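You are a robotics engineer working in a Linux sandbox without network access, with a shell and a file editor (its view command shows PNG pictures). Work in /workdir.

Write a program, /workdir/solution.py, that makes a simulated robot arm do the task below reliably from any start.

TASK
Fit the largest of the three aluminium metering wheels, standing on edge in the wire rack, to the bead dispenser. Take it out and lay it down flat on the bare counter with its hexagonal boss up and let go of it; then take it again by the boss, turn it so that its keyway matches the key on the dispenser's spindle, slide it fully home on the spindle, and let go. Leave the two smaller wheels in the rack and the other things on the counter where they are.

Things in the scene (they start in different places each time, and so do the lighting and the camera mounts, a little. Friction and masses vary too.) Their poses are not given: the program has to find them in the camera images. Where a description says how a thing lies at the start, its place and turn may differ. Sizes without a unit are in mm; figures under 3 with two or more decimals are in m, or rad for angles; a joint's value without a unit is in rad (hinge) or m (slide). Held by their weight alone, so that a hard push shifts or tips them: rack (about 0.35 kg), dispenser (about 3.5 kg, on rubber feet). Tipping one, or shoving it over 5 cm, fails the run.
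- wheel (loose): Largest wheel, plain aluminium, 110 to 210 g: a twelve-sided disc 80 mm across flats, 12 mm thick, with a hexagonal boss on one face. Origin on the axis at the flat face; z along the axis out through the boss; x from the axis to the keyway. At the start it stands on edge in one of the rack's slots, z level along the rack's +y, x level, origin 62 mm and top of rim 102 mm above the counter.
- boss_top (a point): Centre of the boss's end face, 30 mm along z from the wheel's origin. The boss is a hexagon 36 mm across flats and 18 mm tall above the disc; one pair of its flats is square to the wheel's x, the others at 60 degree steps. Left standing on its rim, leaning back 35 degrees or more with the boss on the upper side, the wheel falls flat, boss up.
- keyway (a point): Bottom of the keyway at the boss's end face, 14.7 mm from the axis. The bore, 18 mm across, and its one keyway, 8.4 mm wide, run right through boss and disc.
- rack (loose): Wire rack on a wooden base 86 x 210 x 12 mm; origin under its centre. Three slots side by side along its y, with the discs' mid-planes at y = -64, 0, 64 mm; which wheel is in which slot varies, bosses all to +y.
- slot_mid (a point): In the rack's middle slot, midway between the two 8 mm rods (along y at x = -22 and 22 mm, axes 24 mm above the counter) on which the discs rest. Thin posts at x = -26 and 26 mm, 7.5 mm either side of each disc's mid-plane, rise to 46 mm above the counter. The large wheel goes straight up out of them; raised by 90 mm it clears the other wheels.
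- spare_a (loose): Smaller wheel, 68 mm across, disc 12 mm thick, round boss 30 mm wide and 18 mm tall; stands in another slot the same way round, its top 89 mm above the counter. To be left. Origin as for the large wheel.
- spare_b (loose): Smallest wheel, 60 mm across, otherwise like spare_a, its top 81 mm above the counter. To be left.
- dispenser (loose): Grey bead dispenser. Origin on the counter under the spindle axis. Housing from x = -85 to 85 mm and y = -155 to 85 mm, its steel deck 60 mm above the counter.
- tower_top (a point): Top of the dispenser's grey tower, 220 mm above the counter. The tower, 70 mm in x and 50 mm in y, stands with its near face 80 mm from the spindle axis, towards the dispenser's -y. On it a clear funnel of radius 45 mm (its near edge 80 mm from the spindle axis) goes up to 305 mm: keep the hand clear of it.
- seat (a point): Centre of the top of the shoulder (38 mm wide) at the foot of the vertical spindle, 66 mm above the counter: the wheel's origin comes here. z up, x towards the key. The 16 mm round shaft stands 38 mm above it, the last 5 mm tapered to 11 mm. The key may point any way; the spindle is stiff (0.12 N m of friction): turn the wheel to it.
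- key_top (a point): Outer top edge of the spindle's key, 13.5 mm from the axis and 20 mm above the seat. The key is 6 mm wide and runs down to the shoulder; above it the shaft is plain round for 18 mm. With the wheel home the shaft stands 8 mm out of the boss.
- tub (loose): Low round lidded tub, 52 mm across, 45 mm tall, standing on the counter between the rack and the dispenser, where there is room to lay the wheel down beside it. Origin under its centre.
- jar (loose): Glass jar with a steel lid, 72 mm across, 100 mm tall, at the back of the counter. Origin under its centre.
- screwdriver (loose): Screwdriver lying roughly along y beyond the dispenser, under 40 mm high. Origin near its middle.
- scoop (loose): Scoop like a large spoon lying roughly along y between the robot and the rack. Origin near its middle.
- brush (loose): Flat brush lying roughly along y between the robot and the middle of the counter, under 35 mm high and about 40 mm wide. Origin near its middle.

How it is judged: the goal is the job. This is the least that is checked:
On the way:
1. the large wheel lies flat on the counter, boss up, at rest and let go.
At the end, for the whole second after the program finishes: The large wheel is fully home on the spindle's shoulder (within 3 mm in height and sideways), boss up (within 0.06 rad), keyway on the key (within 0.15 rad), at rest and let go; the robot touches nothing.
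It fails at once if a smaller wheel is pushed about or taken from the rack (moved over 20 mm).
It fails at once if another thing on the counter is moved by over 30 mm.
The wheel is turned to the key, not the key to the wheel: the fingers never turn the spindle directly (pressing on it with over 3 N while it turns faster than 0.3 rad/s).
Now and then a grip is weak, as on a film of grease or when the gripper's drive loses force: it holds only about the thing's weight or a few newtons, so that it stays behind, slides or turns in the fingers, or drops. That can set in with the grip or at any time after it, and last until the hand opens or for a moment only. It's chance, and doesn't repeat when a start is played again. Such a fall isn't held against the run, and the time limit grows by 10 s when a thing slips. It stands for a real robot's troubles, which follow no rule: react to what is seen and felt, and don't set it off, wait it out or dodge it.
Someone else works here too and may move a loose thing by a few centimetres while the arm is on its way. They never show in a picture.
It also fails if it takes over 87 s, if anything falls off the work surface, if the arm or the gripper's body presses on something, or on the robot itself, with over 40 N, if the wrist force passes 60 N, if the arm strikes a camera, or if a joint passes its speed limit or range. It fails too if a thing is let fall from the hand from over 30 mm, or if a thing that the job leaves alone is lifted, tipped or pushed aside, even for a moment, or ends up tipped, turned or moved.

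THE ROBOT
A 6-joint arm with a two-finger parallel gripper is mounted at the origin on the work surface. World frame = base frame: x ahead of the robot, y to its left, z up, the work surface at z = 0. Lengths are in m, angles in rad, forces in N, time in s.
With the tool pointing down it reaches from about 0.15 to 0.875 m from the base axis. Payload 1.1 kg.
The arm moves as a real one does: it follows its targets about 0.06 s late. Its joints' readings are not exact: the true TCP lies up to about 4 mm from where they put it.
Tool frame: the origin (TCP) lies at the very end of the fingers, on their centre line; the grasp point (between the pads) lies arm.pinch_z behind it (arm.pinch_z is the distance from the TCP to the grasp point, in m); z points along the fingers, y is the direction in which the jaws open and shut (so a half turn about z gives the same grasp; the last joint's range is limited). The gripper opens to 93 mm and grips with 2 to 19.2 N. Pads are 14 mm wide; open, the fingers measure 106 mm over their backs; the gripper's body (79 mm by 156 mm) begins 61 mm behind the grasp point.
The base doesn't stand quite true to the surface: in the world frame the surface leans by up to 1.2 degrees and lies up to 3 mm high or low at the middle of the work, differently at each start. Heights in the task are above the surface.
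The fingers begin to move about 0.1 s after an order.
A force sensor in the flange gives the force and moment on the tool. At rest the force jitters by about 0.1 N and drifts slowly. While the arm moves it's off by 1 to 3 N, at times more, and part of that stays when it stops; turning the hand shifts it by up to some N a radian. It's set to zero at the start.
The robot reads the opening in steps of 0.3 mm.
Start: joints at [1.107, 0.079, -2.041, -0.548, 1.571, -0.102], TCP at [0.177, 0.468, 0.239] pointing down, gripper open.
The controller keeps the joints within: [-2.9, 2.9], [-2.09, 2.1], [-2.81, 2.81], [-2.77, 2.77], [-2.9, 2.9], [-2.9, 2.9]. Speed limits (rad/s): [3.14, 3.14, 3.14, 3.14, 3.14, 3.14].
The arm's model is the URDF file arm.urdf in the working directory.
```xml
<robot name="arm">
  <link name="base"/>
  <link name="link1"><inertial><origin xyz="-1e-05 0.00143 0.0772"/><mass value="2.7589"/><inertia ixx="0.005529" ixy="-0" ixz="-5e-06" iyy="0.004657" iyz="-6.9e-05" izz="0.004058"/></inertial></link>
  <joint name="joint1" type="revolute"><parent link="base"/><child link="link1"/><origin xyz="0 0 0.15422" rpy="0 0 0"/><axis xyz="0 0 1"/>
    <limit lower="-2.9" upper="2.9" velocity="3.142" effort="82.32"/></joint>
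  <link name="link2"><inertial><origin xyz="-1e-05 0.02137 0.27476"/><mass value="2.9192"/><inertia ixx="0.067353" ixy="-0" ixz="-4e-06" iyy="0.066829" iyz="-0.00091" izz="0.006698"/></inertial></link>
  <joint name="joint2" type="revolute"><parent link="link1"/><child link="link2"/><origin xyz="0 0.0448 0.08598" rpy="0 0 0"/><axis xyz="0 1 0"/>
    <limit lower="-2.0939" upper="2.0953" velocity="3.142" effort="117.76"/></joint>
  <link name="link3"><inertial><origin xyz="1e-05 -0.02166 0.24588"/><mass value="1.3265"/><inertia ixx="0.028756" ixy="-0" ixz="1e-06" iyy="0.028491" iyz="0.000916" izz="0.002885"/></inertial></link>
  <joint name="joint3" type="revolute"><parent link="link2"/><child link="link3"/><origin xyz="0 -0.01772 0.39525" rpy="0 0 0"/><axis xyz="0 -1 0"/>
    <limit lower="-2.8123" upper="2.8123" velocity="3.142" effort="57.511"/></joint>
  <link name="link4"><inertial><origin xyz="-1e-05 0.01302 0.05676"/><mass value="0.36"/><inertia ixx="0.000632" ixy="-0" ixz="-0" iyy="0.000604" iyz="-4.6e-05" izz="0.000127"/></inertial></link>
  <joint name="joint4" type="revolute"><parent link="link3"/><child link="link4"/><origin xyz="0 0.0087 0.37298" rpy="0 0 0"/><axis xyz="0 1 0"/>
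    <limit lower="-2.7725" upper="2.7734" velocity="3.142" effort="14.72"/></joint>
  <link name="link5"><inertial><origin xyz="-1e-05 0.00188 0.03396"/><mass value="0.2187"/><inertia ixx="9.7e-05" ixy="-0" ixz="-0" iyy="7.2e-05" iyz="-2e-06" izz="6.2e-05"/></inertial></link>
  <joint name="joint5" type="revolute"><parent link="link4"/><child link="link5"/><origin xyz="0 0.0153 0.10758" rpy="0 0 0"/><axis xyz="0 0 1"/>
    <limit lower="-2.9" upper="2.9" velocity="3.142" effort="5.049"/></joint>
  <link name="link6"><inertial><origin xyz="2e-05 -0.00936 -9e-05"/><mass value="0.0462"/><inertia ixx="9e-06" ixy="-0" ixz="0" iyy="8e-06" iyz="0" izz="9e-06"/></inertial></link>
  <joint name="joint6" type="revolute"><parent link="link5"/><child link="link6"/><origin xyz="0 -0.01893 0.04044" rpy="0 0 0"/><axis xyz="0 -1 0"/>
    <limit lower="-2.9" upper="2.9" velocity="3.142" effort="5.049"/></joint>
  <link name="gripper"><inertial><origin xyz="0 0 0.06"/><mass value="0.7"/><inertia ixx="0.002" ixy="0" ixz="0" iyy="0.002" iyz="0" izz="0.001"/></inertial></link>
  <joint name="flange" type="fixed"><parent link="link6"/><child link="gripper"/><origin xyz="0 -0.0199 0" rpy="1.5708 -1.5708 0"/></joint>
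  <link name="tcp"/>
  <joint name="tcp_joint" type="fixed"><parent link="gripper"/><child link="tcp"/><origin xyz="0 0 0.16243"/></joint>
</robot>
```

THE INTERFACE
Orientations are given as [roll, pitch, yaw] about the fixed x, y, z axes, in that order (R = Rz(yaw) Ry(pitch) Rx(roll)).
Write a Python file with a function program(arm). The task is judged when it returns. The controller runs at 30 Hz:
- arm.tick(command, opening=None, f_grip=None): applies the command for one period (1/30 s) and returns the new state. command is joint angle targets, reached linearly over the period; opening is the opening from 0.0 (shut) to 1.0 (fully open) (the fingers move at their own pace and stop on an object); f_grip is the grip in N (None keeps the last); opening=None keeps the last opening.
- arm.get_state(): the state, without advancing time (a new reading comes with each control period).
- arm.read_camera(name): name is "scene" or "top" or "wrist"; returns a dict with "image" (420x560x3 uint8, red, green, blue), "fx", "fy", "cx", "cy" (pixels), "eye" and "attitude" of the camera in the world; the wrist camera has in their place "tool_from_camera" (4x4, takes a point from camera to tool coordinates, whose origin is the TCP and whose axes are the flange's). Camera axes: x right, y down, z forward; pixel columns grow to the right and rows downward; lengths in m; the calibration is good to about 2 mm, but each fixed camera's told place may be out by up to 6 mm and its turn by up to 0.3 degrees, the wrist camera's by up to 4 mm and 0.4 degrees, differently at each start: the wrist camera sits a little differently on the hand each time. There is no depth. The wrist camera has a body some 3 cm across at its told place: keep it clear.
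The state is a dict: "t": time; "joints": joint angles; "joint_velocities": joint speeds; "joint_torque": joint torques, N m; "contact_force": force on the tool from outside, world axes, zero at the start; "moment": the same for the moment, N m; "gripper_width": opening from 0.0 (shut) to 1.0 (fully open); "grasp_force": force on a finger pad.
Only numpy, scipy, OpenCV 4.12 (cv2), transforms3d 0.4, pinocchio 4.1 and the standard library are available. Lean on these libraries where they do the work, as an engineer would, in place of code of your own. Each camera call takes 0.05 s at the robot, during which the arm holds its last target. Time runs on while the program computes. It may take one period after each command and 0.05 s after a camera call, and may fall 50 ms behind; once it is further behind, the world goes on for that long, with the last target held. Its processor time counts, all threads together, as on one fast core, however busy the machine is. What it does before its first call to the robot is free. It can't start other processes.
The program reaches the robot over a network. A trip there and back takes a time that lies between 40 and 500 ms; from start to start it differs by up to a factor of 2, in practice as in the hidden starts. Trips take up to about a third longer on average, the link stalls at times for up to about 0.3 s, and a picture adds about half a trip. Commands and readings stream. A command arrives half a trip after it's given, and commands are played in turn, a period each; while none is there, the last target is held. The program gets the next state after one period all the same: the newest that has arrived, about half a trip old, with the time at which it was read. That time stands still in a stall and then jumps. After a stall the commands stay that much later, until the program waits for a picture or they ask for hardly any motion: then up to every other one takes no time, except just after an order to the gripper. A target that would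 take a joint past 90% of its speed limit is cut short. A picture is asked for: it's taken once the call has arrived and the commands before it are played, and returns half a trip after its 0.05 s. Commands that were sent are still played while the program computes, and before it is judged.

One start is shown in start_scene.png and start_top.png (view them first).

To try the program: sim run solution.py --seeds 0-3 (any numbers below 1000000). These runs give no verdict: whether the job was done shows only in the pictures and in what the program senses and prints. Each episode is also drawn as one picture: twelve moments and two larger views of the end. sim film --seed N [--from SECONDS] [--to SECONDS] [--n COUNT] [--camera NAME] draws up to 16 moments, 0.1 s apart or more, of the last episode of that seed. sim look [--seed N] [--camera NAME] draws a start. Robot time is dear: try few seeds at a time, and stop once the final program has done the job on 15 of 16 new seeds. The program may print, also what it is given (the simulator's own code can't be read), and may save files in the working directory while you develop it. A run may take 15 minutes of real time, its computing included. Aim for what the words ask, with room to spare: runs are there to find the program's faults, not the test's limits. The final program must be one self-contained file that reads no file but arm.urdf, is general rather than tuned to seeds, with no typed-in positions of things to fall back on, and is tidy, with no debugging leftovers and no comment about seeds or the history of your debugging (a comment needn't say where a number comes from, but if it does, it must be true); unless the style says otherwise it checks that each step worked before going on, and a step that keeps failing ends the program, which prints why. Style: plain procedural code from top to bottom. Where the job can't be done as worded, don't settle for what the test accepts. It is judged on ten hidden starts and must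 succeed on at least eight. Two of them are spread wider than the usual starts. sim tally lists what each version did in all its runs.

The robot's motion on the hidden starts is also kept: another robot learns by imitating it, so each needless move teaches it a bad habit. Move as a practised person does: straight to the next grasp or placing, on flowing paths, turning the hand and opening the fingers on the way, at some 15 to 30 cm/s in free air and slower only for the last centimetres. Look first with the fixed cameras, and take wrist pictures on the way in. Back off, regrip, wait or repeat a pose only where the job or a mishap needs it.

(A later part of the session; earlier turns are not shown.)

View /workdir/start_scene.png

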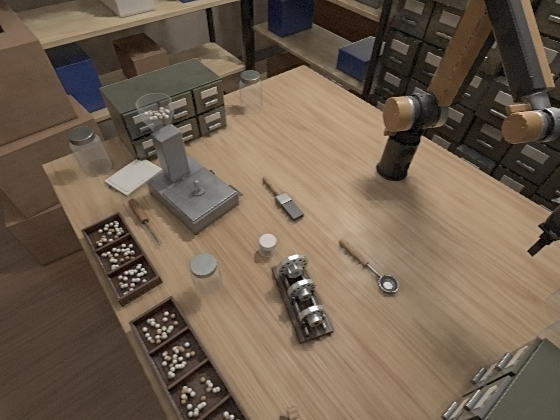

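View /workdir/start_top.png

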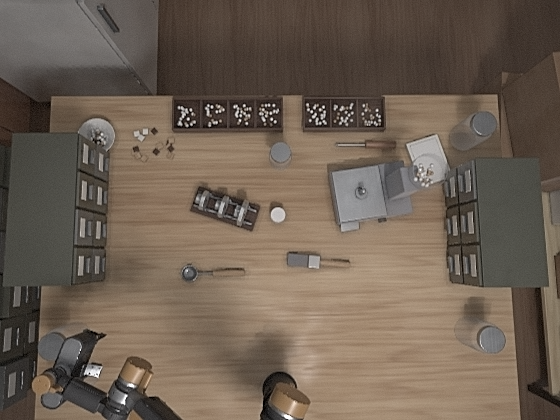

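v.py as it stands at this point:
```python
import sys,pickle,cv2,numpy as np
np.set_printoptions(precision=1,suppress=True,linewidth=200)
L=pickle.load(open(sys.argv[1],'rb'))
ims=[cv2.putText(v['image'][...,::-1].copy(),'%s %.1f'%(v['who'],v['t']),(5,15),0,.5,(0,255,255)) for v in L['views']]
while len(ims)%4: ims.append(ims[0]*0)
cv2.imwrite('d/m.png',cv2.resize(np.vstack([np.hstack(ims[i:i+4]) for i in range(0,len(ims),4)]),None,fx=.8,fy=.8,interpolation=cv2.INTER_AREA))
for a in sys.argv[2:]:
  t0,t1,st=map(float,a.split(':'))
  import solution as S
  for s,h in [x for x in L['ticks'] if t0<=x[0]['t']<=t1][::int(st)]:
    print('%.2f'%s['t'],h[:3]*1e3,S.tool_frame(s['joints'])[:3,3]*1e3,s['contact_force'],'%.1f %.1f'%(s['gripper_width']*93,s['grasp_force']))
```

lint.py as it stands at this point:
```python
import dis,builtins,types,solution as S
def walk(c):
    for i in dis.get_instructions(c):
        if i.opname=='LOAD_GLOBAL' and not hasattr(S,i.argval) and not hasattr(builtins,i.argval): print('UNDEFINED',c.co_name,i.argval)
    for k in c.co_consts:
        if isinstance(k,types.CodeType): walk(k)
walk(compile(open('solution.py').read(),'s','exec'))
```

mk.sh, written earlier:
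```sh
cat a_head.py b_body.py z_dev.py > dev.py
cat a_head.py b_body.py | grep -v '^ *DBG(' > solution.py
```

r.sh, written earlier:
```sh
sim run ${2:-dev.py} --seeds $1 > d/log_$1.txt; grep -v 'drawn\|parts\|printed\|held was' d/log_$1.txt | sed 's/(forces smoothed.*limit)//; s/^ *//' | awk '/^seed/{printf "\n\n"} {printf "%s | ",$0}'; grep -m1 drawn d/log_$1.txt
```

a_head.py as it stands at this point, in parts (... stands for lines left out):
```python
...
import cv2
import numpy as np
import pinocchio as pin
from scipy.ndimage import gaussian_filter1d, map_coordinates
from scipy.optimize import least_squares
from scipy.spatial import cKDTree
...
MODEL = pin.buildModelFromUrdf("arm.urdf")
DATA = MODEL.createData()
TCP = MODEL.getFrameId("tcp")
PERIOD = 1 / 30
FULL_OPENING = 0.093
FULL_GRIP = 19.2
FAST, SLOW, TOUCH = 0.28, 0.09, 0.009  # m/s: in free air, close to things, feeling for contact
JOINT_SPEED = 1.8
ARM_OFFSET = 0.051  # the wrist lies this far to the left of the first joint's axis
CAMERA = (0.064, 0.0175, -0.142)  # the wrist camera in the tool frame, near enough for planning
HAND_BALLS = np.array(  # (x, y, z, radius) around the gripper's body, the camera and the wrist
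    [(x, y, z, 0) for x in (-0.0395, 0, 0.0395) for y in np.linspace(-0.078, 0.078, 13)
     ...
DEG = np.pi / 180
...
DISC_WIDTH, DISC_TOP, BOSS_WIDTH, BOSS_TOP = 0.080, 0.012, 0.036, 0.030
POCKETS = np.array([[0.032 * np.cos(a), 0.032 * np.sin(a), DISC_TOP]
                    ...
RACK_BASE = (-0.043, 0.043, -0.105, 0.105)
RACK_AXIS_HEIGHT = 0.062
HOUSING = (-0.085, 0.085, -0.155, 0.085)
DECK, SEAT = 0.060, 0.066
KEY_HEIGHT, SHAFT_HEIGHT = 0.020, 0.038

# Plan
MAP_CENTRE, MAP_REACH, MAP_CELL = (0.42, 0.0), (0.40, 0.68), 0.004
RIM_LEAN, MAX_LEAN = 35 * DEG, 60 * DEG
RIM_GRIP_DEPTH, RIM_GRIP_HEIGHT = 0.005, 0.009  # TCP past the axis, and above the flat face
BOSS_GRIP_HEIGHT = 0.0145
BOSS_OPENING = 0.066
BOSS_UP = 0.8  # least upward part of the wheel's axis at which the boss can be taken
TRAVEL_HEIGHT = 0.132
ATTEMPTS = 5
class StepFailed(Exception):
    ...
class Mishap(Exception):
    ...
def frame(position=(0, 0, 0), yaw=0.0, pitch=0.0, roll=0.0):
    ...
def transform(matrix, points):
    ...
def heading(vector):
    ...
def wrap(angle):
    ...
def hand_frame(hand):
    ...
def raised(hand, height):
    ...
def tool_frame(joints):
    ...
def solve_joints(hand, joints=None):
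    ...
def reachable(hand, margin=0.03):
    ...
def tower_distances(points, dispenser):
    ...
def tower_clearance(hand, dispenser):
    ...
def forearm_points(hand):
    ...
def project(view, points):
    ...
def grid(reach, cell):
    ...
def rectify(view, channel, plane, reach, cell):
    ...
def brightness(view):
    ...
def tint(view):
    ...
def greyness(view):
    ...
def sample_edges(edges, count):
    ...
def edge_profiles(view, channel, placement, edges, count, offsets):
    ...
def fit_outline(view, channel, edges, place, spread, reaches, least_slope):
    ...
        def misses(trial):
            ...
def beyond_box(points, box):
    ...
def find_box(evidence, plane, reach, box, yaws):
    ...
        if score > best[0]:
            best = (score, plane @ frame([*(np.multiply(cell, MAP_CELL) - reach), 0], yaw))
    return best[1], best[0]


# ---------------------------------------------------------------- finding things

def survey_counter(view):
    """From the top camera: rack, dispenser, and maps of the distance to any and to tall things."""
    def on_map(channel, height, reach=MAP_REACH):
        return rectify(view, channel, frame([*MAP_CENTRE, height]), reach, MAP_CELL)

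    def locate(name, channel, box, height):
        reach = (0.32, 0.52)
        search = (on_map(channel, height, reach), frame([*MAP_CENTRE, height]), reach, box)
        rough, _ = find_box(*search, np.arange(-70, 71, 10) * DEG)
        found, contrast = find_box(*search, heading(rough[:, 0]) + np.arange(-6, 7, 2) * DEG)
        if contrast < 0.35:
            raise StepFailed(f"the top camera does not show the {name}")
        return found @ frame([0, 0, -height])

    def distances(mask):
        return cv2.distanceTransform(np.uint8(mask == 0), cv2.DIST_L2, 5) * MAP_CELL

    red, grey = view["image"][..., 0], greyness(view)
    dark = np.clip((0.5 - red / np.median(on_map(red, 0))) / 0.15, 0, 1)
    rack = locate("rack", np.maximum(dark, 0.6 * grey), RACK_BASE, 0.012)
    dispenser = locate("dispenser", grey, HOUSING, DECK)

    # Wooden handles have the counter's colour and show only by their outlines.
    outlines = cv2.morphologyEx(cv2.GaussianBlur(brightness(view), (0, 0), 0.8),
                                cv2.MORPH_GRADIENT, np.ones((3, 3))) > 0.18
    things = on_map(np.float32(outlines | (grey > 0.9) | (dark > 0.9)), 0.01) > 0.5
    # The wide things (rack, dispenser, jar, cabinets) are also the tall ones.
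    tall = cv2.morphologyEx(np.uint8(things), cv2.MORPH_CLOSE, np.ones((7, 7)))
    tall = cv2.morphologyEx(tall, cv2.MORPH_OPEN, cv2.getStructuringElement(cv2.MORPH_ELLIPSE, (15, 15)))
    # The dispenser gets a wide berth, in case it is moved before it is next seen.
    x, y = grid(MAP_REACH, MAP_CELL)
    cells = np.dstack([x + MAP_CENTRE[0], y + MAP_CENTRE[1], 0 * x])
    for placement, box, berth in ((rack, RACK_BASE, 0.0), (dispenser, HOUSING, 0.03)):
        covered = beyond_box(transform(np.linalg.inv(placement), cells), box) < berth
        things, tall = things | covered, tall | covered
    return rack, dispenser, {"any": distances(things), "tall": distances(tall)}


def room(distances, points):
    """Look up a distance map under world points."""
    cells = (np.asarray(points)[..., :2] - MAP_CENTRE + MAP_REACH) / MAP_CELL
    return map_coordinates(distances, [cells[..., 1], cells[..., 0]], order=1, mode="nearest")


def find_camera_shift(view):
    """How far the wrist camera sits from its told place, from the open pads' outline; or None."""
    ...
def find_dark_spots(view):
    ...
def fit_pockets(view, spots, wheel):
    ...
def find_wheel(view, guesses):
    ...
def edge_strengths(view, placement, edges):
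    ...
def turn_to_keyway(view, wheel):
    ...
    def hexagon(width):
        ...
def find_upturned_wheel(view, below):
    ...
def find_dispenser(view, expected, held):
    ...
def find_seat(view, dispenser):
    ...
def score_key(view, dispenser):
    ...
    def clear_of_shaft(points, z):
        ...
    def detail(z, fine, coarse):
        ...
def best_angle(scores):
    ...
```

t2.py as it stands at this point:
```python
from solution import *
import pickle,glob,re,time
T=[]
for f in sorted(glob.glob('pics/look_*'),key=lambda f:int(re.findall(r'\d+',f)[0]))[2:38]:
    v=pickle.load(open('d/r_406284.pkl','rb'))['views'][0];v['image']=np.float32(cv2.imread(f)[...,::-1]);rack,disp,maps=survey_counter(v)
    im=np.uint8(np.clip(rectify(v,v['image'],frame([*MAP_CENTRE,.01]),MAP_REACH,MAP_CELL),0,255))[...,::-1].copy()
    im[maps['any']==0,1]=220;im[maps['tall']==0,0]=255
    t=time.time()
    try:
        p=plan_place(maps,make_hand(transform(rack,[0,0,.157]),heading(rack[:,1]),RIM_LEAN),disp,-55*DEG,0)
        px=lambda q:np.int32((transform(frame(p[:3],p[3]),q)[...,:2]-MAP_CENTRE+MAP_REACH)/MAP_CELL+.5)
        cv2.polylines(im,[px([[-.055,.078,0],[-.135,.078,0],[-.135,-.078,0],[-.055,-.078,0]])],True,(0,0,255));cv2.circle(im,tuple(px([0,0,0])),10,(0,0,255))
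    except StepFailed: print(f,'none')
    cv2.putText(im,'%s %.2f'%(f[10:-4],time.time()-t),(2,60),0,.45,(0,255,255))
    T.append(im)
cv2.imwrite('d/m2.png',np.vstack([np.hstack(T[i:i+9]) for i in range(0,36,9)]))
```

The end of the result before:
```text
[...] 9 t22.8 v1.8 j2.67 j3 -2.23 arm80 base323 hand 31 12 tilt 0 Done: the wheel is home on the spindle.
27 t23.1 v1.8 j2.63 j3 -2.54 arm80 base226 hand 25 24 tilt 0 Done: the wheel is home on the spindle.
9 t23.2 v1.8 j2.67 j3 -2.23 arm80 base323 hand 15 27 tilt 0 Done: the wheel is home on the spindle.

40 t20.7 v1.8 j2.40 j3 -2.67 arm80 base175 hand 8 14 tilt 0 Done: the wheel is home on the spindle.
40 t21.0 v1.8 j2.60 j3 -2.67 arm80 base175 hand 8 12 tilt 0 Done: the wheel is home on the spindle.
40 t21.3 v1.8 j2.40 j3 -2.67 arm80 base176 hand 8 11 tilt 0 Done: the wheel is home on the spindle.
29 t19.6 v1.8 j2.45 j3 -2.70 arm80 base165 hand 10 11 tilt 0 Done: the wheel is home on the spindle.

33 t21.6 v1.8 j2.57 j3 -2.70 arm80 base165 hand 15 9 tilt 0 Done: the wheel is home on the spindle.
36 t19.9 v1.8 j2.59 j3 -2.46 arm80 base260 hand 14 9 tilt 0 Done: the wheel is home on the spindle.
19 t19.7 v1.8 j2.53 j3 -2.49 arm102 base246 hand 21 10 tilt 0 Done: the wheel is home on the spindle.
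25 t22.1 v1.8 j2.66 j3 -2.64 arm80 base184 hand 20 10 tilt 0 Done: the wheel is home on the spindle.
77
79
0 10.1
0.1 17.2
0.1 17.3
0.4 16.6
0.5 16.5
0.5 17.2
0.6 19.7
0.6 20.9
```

```bash
cd /workdir; sed -i 's/keyway 0\\|/keyway 0 \\|/' r.sh; md5sum solution.py; sh r.sh 1000 solution.py; sh r.sh 2000-2007 solution.py
```

```text
a31f78ef59af6f75c1202df437e75355  solution.py


seed 1000: ran (22.82 s, 0.19 s of it while the program computed) | peaks : {'wrist_N': 17.59, 'joint_speed': 0.57}; upsets: ['dispenser was moved 30 mm at 5.5 s'] | The wheel is seen 0.4 mm from the seat, its keyway 0.01 rad from the key. | Done: the wheel is home on the spindle. | 1 run | seed 1000 drawn, picture: /workdir/pics/film_65_1000.png


seed 2000: ran (22.12 s, 0.31 s of it while the program computed) | peaks : {'wrist_N': 27.06, 'joint_speed': 0.58}; upsets: ['dispenser was moved 18 mm at 6.7 s'] | The wheel is seen 0.8 mm from the seat, its keyway 0.04 rad from the key. | Done: the wheel is home on the spindle. | 

seed 2001: ran (22.96 s, 0.34 s of it while the program computed) | peaks : {'wrist_N': 18.71, 'joint_speed': 0.57} | The wheel is seen 0.9 mm from the seat, its keyway 0.03 rad from the key. | Done: the wheel is home on the spindle. | 

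seed 2002: ran (22.42 s, 0.28 s of it while the program computed) | peaks : {'wrist_N': 12.49, 'joint_speed': 0.58} | The wheel is seen 0.8 mm from the seat, its keyway 0.05 rad from the key. | Done: the wheel is home on the spindle. | 

seed 2003: ran (21.7 s, 0.2 s of it while the program computed) | peaks : {'wrist_N': 20.97, 'joint_speed': 0.58} | The wheel is seen 0.7 mm from the seat, its keyway 0.00 rad from the key. | Done: the wheel is home on the spindle. | 

seed 2004: ran (21.37 s, 0.23 s of it while the program computed) | peaks : {'wrist_N': 8.73, 'joint_speed': 0.59}; upsets: ['dispenser was moved 35 mm at 9.3 s'] | The wheel is seen 1.2 mm from the seat, its keyway 0.01 rad from the key. | Done: the wheel is home on the spindle. | 

seed 2005: ran (27.97 s, 0.3 s of it while the program computed) | peaks : {'wrist_N': 20.55, 'joint_speed': 0.58}; upsets: ['dispenser was moved 27 mm at 10.7 s'] | Mishap: the wheel slipped out of the fingers. | The wheel is seen 0.4 mm from the seat, its keyway 0.01 rad from the key. | Done: the wheel is home on the spindle. | 

seed 2006: ran (6.43 s, 0.12 s of it while the program computed) | peaks : {'wrist_N': 0.86, 'joint_speed': 0.33}; upsets: ['dispenser was moved 24 mm at 3.4 s'] | Stopped: the large wheel is not to be seen in the rack. | 

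seed 2007: ran (21.26 s, 0.29 s of it while the program computed) | peaks : {'wrist_N': 13.93, 'joint_speed': 0.58}; upsets: ['dispenser was moved 34 mm at 6.2 s'] | The wheel is seen 1.2 mm from the seat, its keyway 0.01 rad from the key. | Done: the wheel is home on the spindle. | 8 run | seed 2000 drawn, picture: /workdir/pics/film_73_2000.png
```

```bash
cd /workdir; sh r.sh 2006; python3 v.py $(grep -o 'd/r_.*pkl' d/log_2006.txt)
```

View /workdir/d/m.png

```text


seed 2006: ran (6.43 s, 0.12 s of it while the program computed) | peaks : {'wrist_N': 0.86, 'joint_speed': 0.33}; upsets: ['dispenser was moved 24 mm at 3.4 s'] | 0.0 pads [40 40 40 39] | Stopped: the large wheel is not to be seen in the rack. | d/r_417486.pkl | 1 run | seed 2006 drawn, picture: /workdir/pics/film_74_2006.png
```

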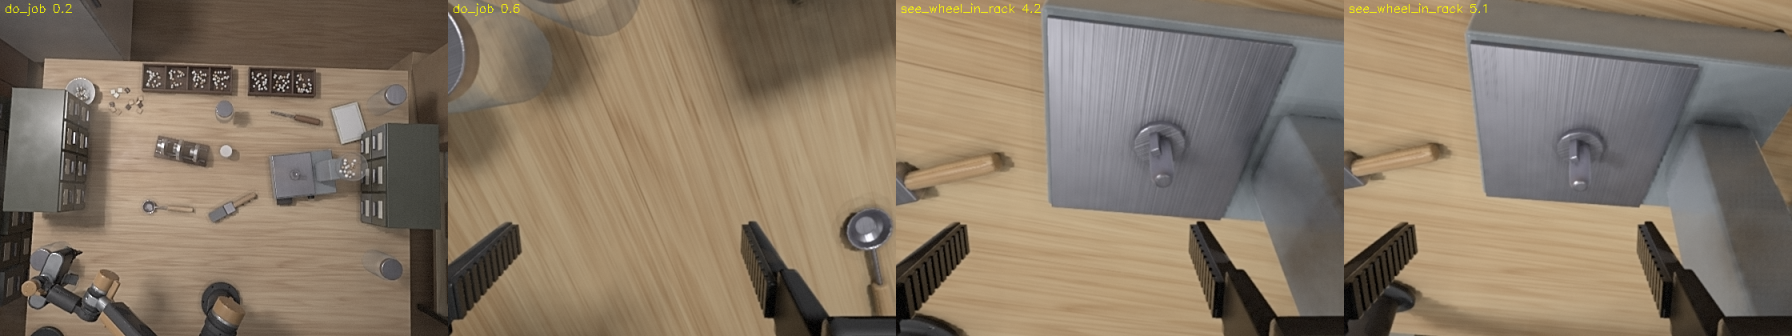

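```bash
cd /workdir; for s in $(seq 41 120) 2006; do sim look --seed $s --camera top; done | tail -1; python3 - <<'E'
def sub(s,a,b):
    assert a in s,a
    return s.replace(a,b)
s=open('a_head.py').read()
a=s.index("def survey_counter");b=s.index("def room(")
s=s[:a]+'''def survey_counter(view):
    """From the top camera: rack, dispenser, and maps of the distance to any and to tall things."""
    def on_map(channel, height, reach=MAP_REACH):
        return rectify(view, np.float32(channel), frame([*MAP_CENTRE, height]), reach, MAP_CELL)

    def covered(placement, box, berth, reach=MAP_REACH):
        x, y = grid(reach, MAP_CELL)
        cells = np.dstack([x + MAP_CENTRE[0], y + MAP_CENTRE[1], 0 * x])
        return beyond_box(transform(np.linalg.inv(placement), cells), box) < berth

    def locate(name, evidence, box):
        search = (evidence, frame([*MAP_CENTRE, 0]), WORK_REACH, box)
        rough, _ = find_box(*search, np.arange(-70, 71, 10) * DEG)
        found, contrast = find_box(*search, heading(rough[:, 0]) + np.arange(-6, 7, 2) * DEG)
        DBG('locate', name, contrast, find_box(evidence * ~covered(found, box, 0.02, WORK_REACH), *search[1:], np.arange(-70, 71, 10) * DEG)[1])
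        if contrast < 0.3:
            raise StepFailed(f"the top camera does not show the {name}")
        return found

    def distances(mask):
        return cv2.distanceTransform(np.uint8(mask == 0), cv2.DIST_L2, 5) * MAP_CELL

    red, grey = view["image"][..., 0], greyness(view)
    dispenser = locate("dispenser", on_map(grey, DECK, WORK_REACH), HOUSING)
    darker = np.clip((0.8 - red / (cv2.medianBlur(np.uint8(red), 91) + 1.0)) / 0.2, 0, 1)
    evidence = on_map(np.maximum(darker, grey), 0.012, WORK_REACH)
    rack = locate("rack", evidence * ~covered(dispenser, HOUSING, 0.04, WORK_REACH), RACK_BASE)

    # Wooden handles have the counter's colour and show only by their outlines.
    outlines = cv2.morphologyEx(cv2.GaussianBlur(brightness(view), (0, 0), 0.8),
                                cv2.MORPH_GRADIENT, np.ones((3, 3))) > 0.18
    things = on_map(outlines | (grey > 0.9) | (red < 0.365 * np.median(on_map(red, 0))), 0.01) > 0.5
    # The wide things (rack, dispenser, jar, cabinets) are also the tall ones.
    tall = cv2.morphologyEx(np.uint8(things), cv2.MORPH_CLOSE, np.ones((7, 7)))
    tall = cv2.morphologyEx(tall, cv2.MORPH_OPEN, cv2.getStructuringElement(cv2.MORPH_ELLIPSE, (15, 15)))
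    # The dispenser gets a wide berth, in case it is moved before it is next seen.
    known = covered(rack, RACK_BASE, 0.0) | covered(dispenser, HOUSING, 0.03)
    return rack, dispenser, {"any": distances(things | known), "tall": distances(tall | known)}


'''+s[b:]
s=sub(s,"RIM_LEAN, MAX_LEAN =","WORK_REACH = (0.32, 0.52)  # the part of the map that is searched for rack and dispenser\nRIM_LEAN, MAX_LEAN =")
open('a_head.py','w').write(s)
E
sh mk.sh; cat > t5.py <<'E'
import pickle,glob,re
exec(open('a_head.py').read())
M=[];DBG=lambda *a:M.append(a);R=[]
for f in sorted(glob.glob('pics/look_*'),key=lambda f:int(re.findall(r'\d+',f)[0]))[2:]:
    v=pickle.load(open('d/r_406284.pkl','rb'))['views'][0];v['image']=np.float32(cv2.imread(f)[...,::-1]);rack,disp,maps=survey_counter(v)
    im=np.uint8(np.clip(rectify(v,v['image'],frame([*MAP_CENTRE,.01]),MAP_REACH,MAP_CELL),0,255))[...,::-1].copy()
    for F,b in((rack,RACK_BASE),(disp,HOUSING)):
        c=(transform(F,[[b[0],b[2],0],[b[1],b[2],0],[b[1],b[3],0],[b[0],b[3],0]])[:,:2]-MAP_CENTRE+MAP_REACH)/MAP_CELL;cv2.polylines(im,[np.int32(c+.5)],True,(0,0,255))
    t='%s %.2f %.2f|%.2f %.2f'%(f[10:-4],*M[-1][2:],*M[-2][2:]);cv2.putText(im,t,(0,60),0,.42,(0,255,255));R.append((M[-1][2]-M[-1][3],M[-2][2]-M[-2][3],t,im))
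T=sorted(R,key=lambda r:r[0])[:12]+sorted(R,key=lambda r:r[1])[:6];print(len(R),[t[2] for t in T]);T=[t[3] for t in T]
cv2.imwrite('d/m2.png',np.vstack([np.hstack(T[i:i+9]) for i in(0,9)]))
E
python3 t5.py
```

View /workdir/d/m2.png

```text
picture: /workdir/pics/look_121.png
119 ['117 0.58 0.47|0.72 0.28', '74 0.61 0.49|0.65 0.39', '59 0.63 0.50|0.73 0.35', '65 0.64 0.50|0.74 0.28', '97 0.73 0.57|0.70 0.36', '12 0.68 0.52|0.75 0.33', '42 0.67 0.48|0.78 0.30', '8 0.69 0.48|0.77 0.42', '57 0.76 0.55|0.67 0.33', '112 0.69 0.47|0.75 0.29', '30 0.77 0.54|0.70 0.27', '51 0.75 0.52|0.76 0.33', '39 0.84 0.45|0.70 0.48', '36 0.73 0.47|0.74 0.49', '74 0.61 0.49|0.65 0.39', '94 0.75 0.46|0.72 0.43', '85 0.69 0.41|0.70 0.40', '53 0.72 0.43|0.69 0.36']
```

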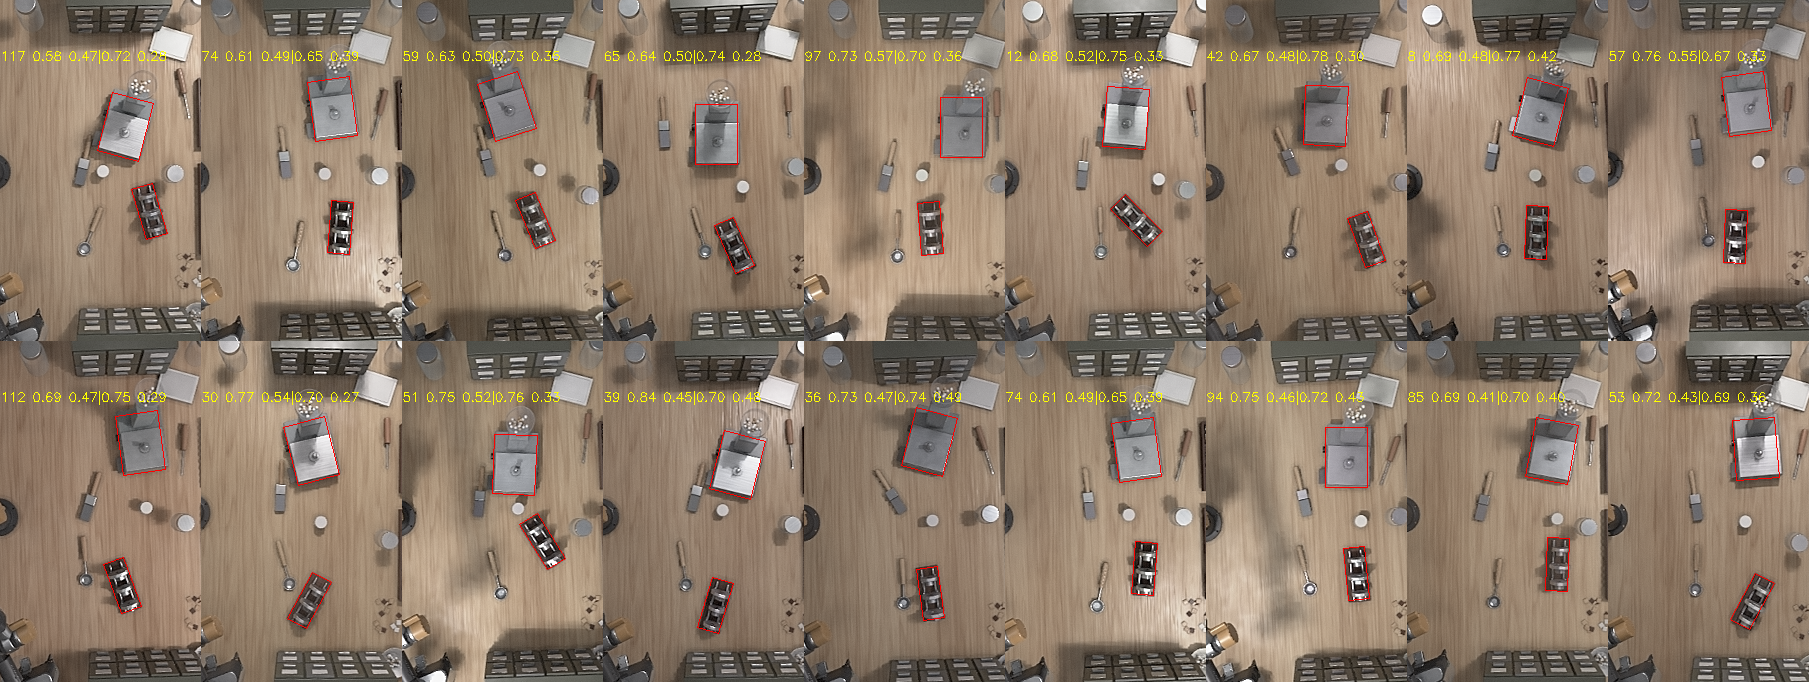

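```bash
cd /workdir; cp a_head.py a_head.bak; python3 - <<'E'
s=open('a_head.py').read()
a=s.index("    darker = np.clip");b=s.index("    things = on_map(")
s=s[:a]+'''    steps = cv2.morphologyEx(cv2.GaussianBlur(brightness(view), (0, 0), 0.8), cv2.MORPH_GRADIENT, np.ones((3, 3)))
    darker = np.clip((0.8 - red / (cv2.medianBlur(np.uint8(red), 91) + 1.0)) / 0.2, 0, 1)
    busy = np.clip(cv2.blur(steps, (7, 7)) / 0.3, 0, 1)  # the rack is full of edges, unlike shadows or paper
    evidence = on_map(np.maximum(darker, grey) * busy, 0.012, WORK_REACH)
    rack = locate("rack", evidence * ~covered(dispenser, HOUSING, 0.04, WORK_REACH), RACK_BASE)

    # Wooden handles have the counter's colour and show only by their outlines.
'''+s[b:].replace("on_map(outlines |","on_map((steps > 0.18) |")
open('a_head.py','w').write(s)
E
sh mk.sh; python3 t5.py & python3 mock.py ok 21 130 > d/mock0.txt; wait; grep -c Done d/mock0.txt; grep -v Done d/mock0.txt; sort -n -k10 d/mock0.txt | head -3; sort -k2 d/mock0.txt | tail -2; grep -vc 'tilt 0' d/mock0.txt
```

```text
119 ['121 0.57 0.22|0.69 0.27', '114 0.62 0.25|0.73 0.25', '74 0.64 0.25|0.65 0.39', '63 0.65 0.25|0.73 0.28', '65 0.65 0.25|0.74 0.28', '117 0.66 0.25|0.72 0.28', '59 0.65 0.23|0.73 0.35', '82 0.68 0.26|0.68 0.29', '69 0.79 0.36|0.68 0.31', '85 0.69 0.27|0.70 0.40', '53 0.71 0.28|0.69 0.36', '79 0.77 0.34|0.66 0.31', '39 0.85 0.26|0.70 0.48', '36 0.74 0.28|0.74 0.49', '74 0.64 0.25|0.65 0.39', '94 0.76 0.25|0.72 0.43', '85 0.69 0.27|0.70 0.40', '53 0.71 0.28|0.69 0.36']
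119
49 t20.5 v1.8 j2.62 j3 -2.61 arm104 base196 hand 9 10 tilt 0 Done: the wheel is home on the spindle.
33 t20.3 v1.8 j2.57 j3 -2.71 arm105 base161 hand 11 14 tilt 0 Done: the wheel is home on the spindle.
95 t22.4 v1.8 j2.46 j3 -2.71 arm80 base163 hand 11 23 tilt 0 Done: the wheel is home on the spindle.
50 t22.5 v1.8 j2.76 j3 -2.49 arm92 base244 hand 64 11 tilt 0 Done: the wheel is home on the spindle.
102 t29.5 v1.8 j2.68 j3 -2.69 arm80 base168 hand 51 27 tilt 0 Done: the wheel is home on the spindle.
5
```

```bash
cd /workdir; md5sum solution.py; sh r.sh 2006 solution.py; sh r.sh 3000-3007 solution.py
```

```text
23da12e60d7239b13504bc50781b10d5  solution.py


seed 2006: ran (24.61 s, 0.35 s of it while the program computed) | peaks : {'wrist_N': 22.08, 'joint_speed': 0.58}; upsets: ['dispenser was moved 24 mm at 6.7 s'] | The wheel is seen 0.9 mm from the seat, its keyway 0.00 rad from the key. | Done: the wheel is home on the spindle. | 1 run | seed 2006 drawn, picture: /workdir/pics/film_75_2006.png


seed 3000: ran (23.34 s, 0.17 s of it while the program computed) | peaks : {'wrist_N': 19.38, 'joint_speed': 0.57}; upsets: ['dispenser was moved 17 mm at 10.2 s'] | The wheel is seen 1.0 mm from the seat, its keyway 0.06 rad from the key. | Done: the wheel is home on the spindle. | 

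seed 3001: ran (21.33 s, 0.17 s of it while the program computed) | peaks : {'wrist_N': 22.1, 'joint_speed': 0.58} | The wheel is seen 1.7 mm from the seat, its keyway 0.00 rad from the key. | Done: the wheel is home on the spindle. | 

seed 3002: ran (23.61 s, 0.17 s of it while the program computed) | peaks : {'wrist_N': 22.56, 'joint_speed': 0.58} | The wheel is seen 0.3 mm from the seat, its keyway 0.00 rad from the key. | Done: the wheel is home on the spindle. | 

seed 3003: ran (20.57 s, 0.17 s of it while the program computed) | peaks : {'wrist_N': 21.4, 'joint_speed': 0.58} | The wheel is seen 0.8 mm from the seat, its keyway 0.03 rad from the key. | Done: the wheel is home on the spindle. | 

seed 3004: ran (22.16 s, 0.26 s of it while the program computed) | peaks : {'wrist_N': 14.15, 'joint_speed': 0.58} | The wheel is seen 0.6 mm from the seat, its keyway 0.00 rad from the key. | Done: the wheel is home on the spindle. | 

seed 3005: ran (22.81 s, 0.18 s of it while the program computed) | peaks : {'wrist_N': 15.42, 'joint_speed': 0.58}; upsets: ['dispenser was moved 35 mm at 8.6 s'] | The wheel is seen 0.5 mm from the seat, its keyway 0.01 rad from the key. | Done: the wheel is home on the spindle. | 

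seed 3006: ran (22.72 s, 0.16 s of it while the program computed) | peaks : {'wrist_N': 17.41, 'joint_speed': 0.58}; upsets: ['dispenser was moved 27 mm at 7.4 s'] | The wheel is seen 0.5 mm from the seat, its keyway 0.00 rad from the key. | Done: the wheel is home on the spindle. | 

seed 3007: ran (21.25 s, 0.21 s of it while the program computed) | peaks : {'wrist_N': 16.76, 'joint_speed': 0.56}; upsets: ['dispenser was moved 22 mm at 10.4 s'] | The wheel is seen 1.0 mm from the seat, its keyway 0.00 rad from the key. | Done: the wheel is home on the spindle. | 8 run | seed 3000 drawn, picture: /workdir/pics/film_83_3000.png
```

```bash
cd /workdir; sh r.sh 3008-3015 solution.py; python3 - <<'E'
import cv2,glob,numpy as np
T=[]
for s in range(3000,3016):
    im=cv2.imread(glob.glob('pics/film_*_%d.png'%s)[0])
    a,b=im[:225,:300],im[450:675,900:]
    T.append(np.hstack([cv2.resize(im[675:,:600],(300,225),interpolation=cv2.INTER_AREA),np.uint8(np.clip(cv2.absdiff(a,b)[:,50:260].astype(int)*3,0,255))]))
cv2.imwrite('d/m.png',np.vstack([np.hstack(T[i:i+4]) for i in range(0,16,4)]))
E
```

View /workdir/d/m.png

```text


seed 3008: ran (21.57 s, 0.19 s of it while the program computed) | peaks : {'wrist_N': 12.75, 'joint_speed': 0.58}; upsets: ['dispenser was moved 26 mm at 10.5 s'] | The wheel is seen 0.6 mm from the seat, its keyway 0.00 rad from the key. | Done: the wheel is home on the spindle. | 

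seed 3009: ran (21.29 s, 0.22 s of it while the program computed) | peaks : {'wrist_N': 17.81, 'joint_speed': 0.58}; upsets: ['dispenser was moved 21 mm at 6.0 s'] | The wheel is seen 0.7 mm from the seat, its keyway 0.01 rad from the key. | Done: the wheel is home on the spindle. | 

seed 3010: ran (22.31 s, 0.12 s of it while the program computed) | peaks : {'wrist_N': 12.48, 'joint_speed': 0.57}; upsets: ['dispenser was moved 18 mm at 6.3 s'] | The wheel is seen 0.8 mm from the seat, its keyway 0.00 rad from the key. | Done: the wheel is home on the spindle. | 

seed 3011: ran (21.57 s, 0.26 s of it while the program computed) | peaks : {'wrist_N': 21.14, 'joint_speed': 0.58}; upsets: ['dispenser was moved 27 mm at 9.2 s'] | The wheel is seen 1.0 mm from the seat, its keyway 0.01 rad from the key. | Done: the wheel is home on the spindle. | 

seed 3012: ran (21.3 s, 0.23 s of it while the program computed) | peaks : {'wrist_N': 18.33, 'joint_speed': 0.58} | The wheel is seen 0.4 mm from the seat, its keyway 0.00 rad from the key. | Done: the wheel is home on the spindle. | 

seed 3013: ran (21.71 s, 0.17 s of it while the program computed) | peaks : {'wrist_N': 15.41, 'joint_speed': 0.58} | The wheel is seen 0.5 mm from the seat, its keyway 0.00 rad from the key. | Done: the wheel is home on the spindle. | 

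seed 3014: ran (21.95 s, 0.29 s of it while the program computed) | peaks : {'wrist_N': 13.96, 'joint_speed': 0.57}; upsets: ['dispenser was moved 22 mm at 10.1 s'] | The wheel is seen 1.2 mm from the seat, its keyway 0.00 rad from the key. | Done: the wheel is home on the spindle. | 

seed 3015: ran (21.58 s, 0.25 s of it while the program computed) | peaks : {'wrist_N': 18.49, 'joint_speed': 0.58}; upsets: ['dispenser was moved 17 mm at 5.8 s'] | The wheel is seen 0.6 mm from the seat, its keyway 0.00 rad from the key. | Done: the wheel is home on the spindle. | 8 run | seed 3008 drawn, picture: /workdir/pics/film_91_3008.png
```

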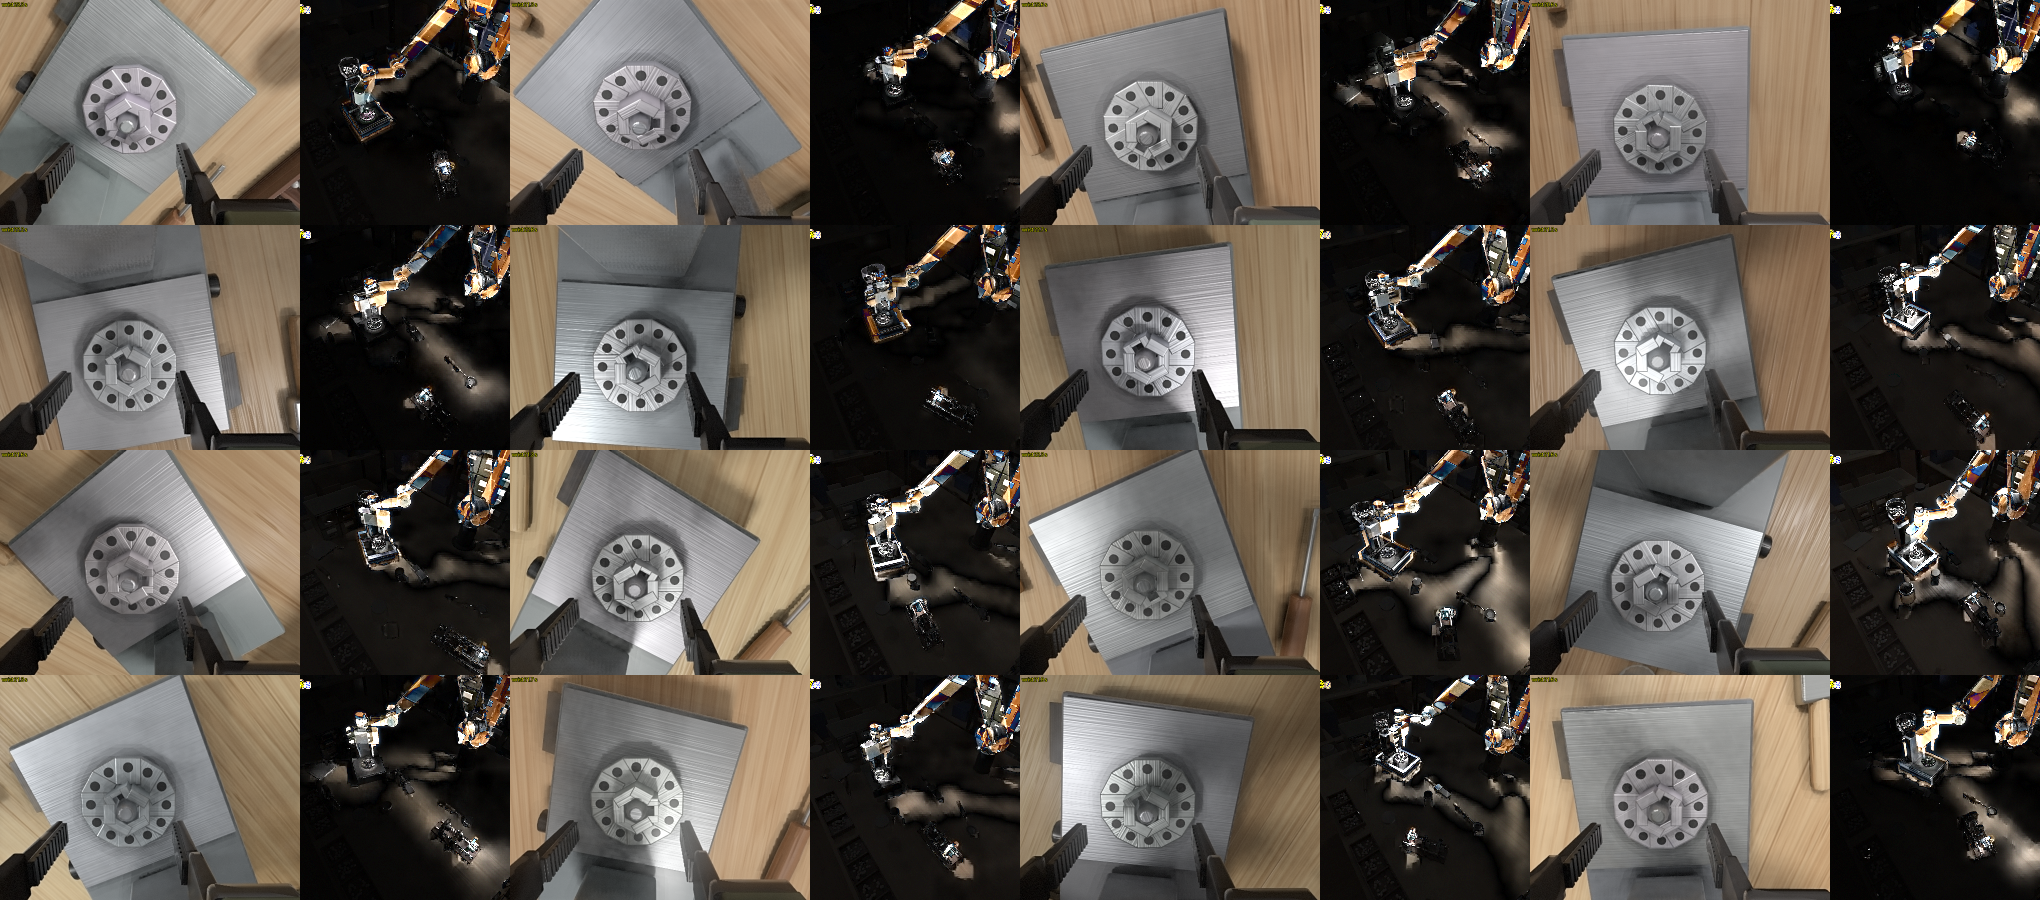

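```bash
cd /workdir; md5sum solution.py; grep -niE 'dbg|seed|pickle|open\(|debug' solution.py; python3 lint.py; for n in $(grep -oP '^def \K\w+|^[A-Z_]+(?= =)' solution.py); do [ $(grep -cw $n solution.py) -lt 2 ] && echo unused $n; done; mkdir -p scratch; mv a_head.* b_body.py z_dev.py dev.py inj.* cal*.py t[1-5].py lib0.py probe.py mock.py lint.py g.py v.py pl.py mk.sh r.sh d scratch/; rm -rf __pycache__; ls; sim tally | tail -12
```

```text
23da12e60d7239b13504bc50781b10d5  solution.py
unused program
arm.urdf
pics
scratch
solution.py
start_scene.png
start_top.png
version 12, inj.py: 1 runs, on seeds 25; peak wrist force 10 N, highest fall 75 mm, largest shift of a thing to be left alone 10 mm
version 13, inj.py: 1 runs, on seeds 26; peak wrist force 17 N, highest fall 0 mm, largest shift of a thing to be left alone 1 mm
version 14, inj.py: 2 runs, on seeds 28-29; peak wrist force 24 N, highest fall 74 mm, largest shift of a thing to be left alone 1 mm
version 15, inj.py: 1 runs, on seeds 30; peak wrist force 16 N, highest fall 86 mm, largest shift of a thing to be left alone 1 mm
version 16, inj.py: 1 runs, on seeds 34; peak wrist force 13 N, highest fall 10 mm, largest shift of a thing to be left alone 2 mm
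version 17, inj.py: 1 runs, on seeds 29; peak wrist force 16 N, highest fall 38 mm, largest shift of a thing to be left alone 0 mm
version 18, inj.py: 1 runs, on seeds 36; peak wrist force 8 N, highest fall 1 mm, largest shift of a thing to be left alone 0 mm
version 19, solution.py: 8 runs, on seeds 1000-1007; peak wrist force 39 N, highest fall 0 mm, largest shift of a thing to be left alone 1 mm
version 20, dev.py: 2 runs, on seeds 1000,1002; peak wrist force 16 N, highest fall 0 mm, largest shift of a thing to be left alone 1 mm
version 21, solution.py: 9 runs, on seeds 1000,2000-2007; peak wrist force 27 N, highest fall 0 mm, largest shift of a thing to be left alone 2 mm
version 22, dev.py: 1 runs, on seeds 2006; peak wrist force 1 N, highest fall 0 mm, largest shift of a thing to be left alone 0 mm
version 23, solution.py as it stands: 17 runs, on seeds 2006,3000-3015; peak wrist force 23 N, highest fall 2 mm, largest shift of a thing to be left alone 3 mm
```

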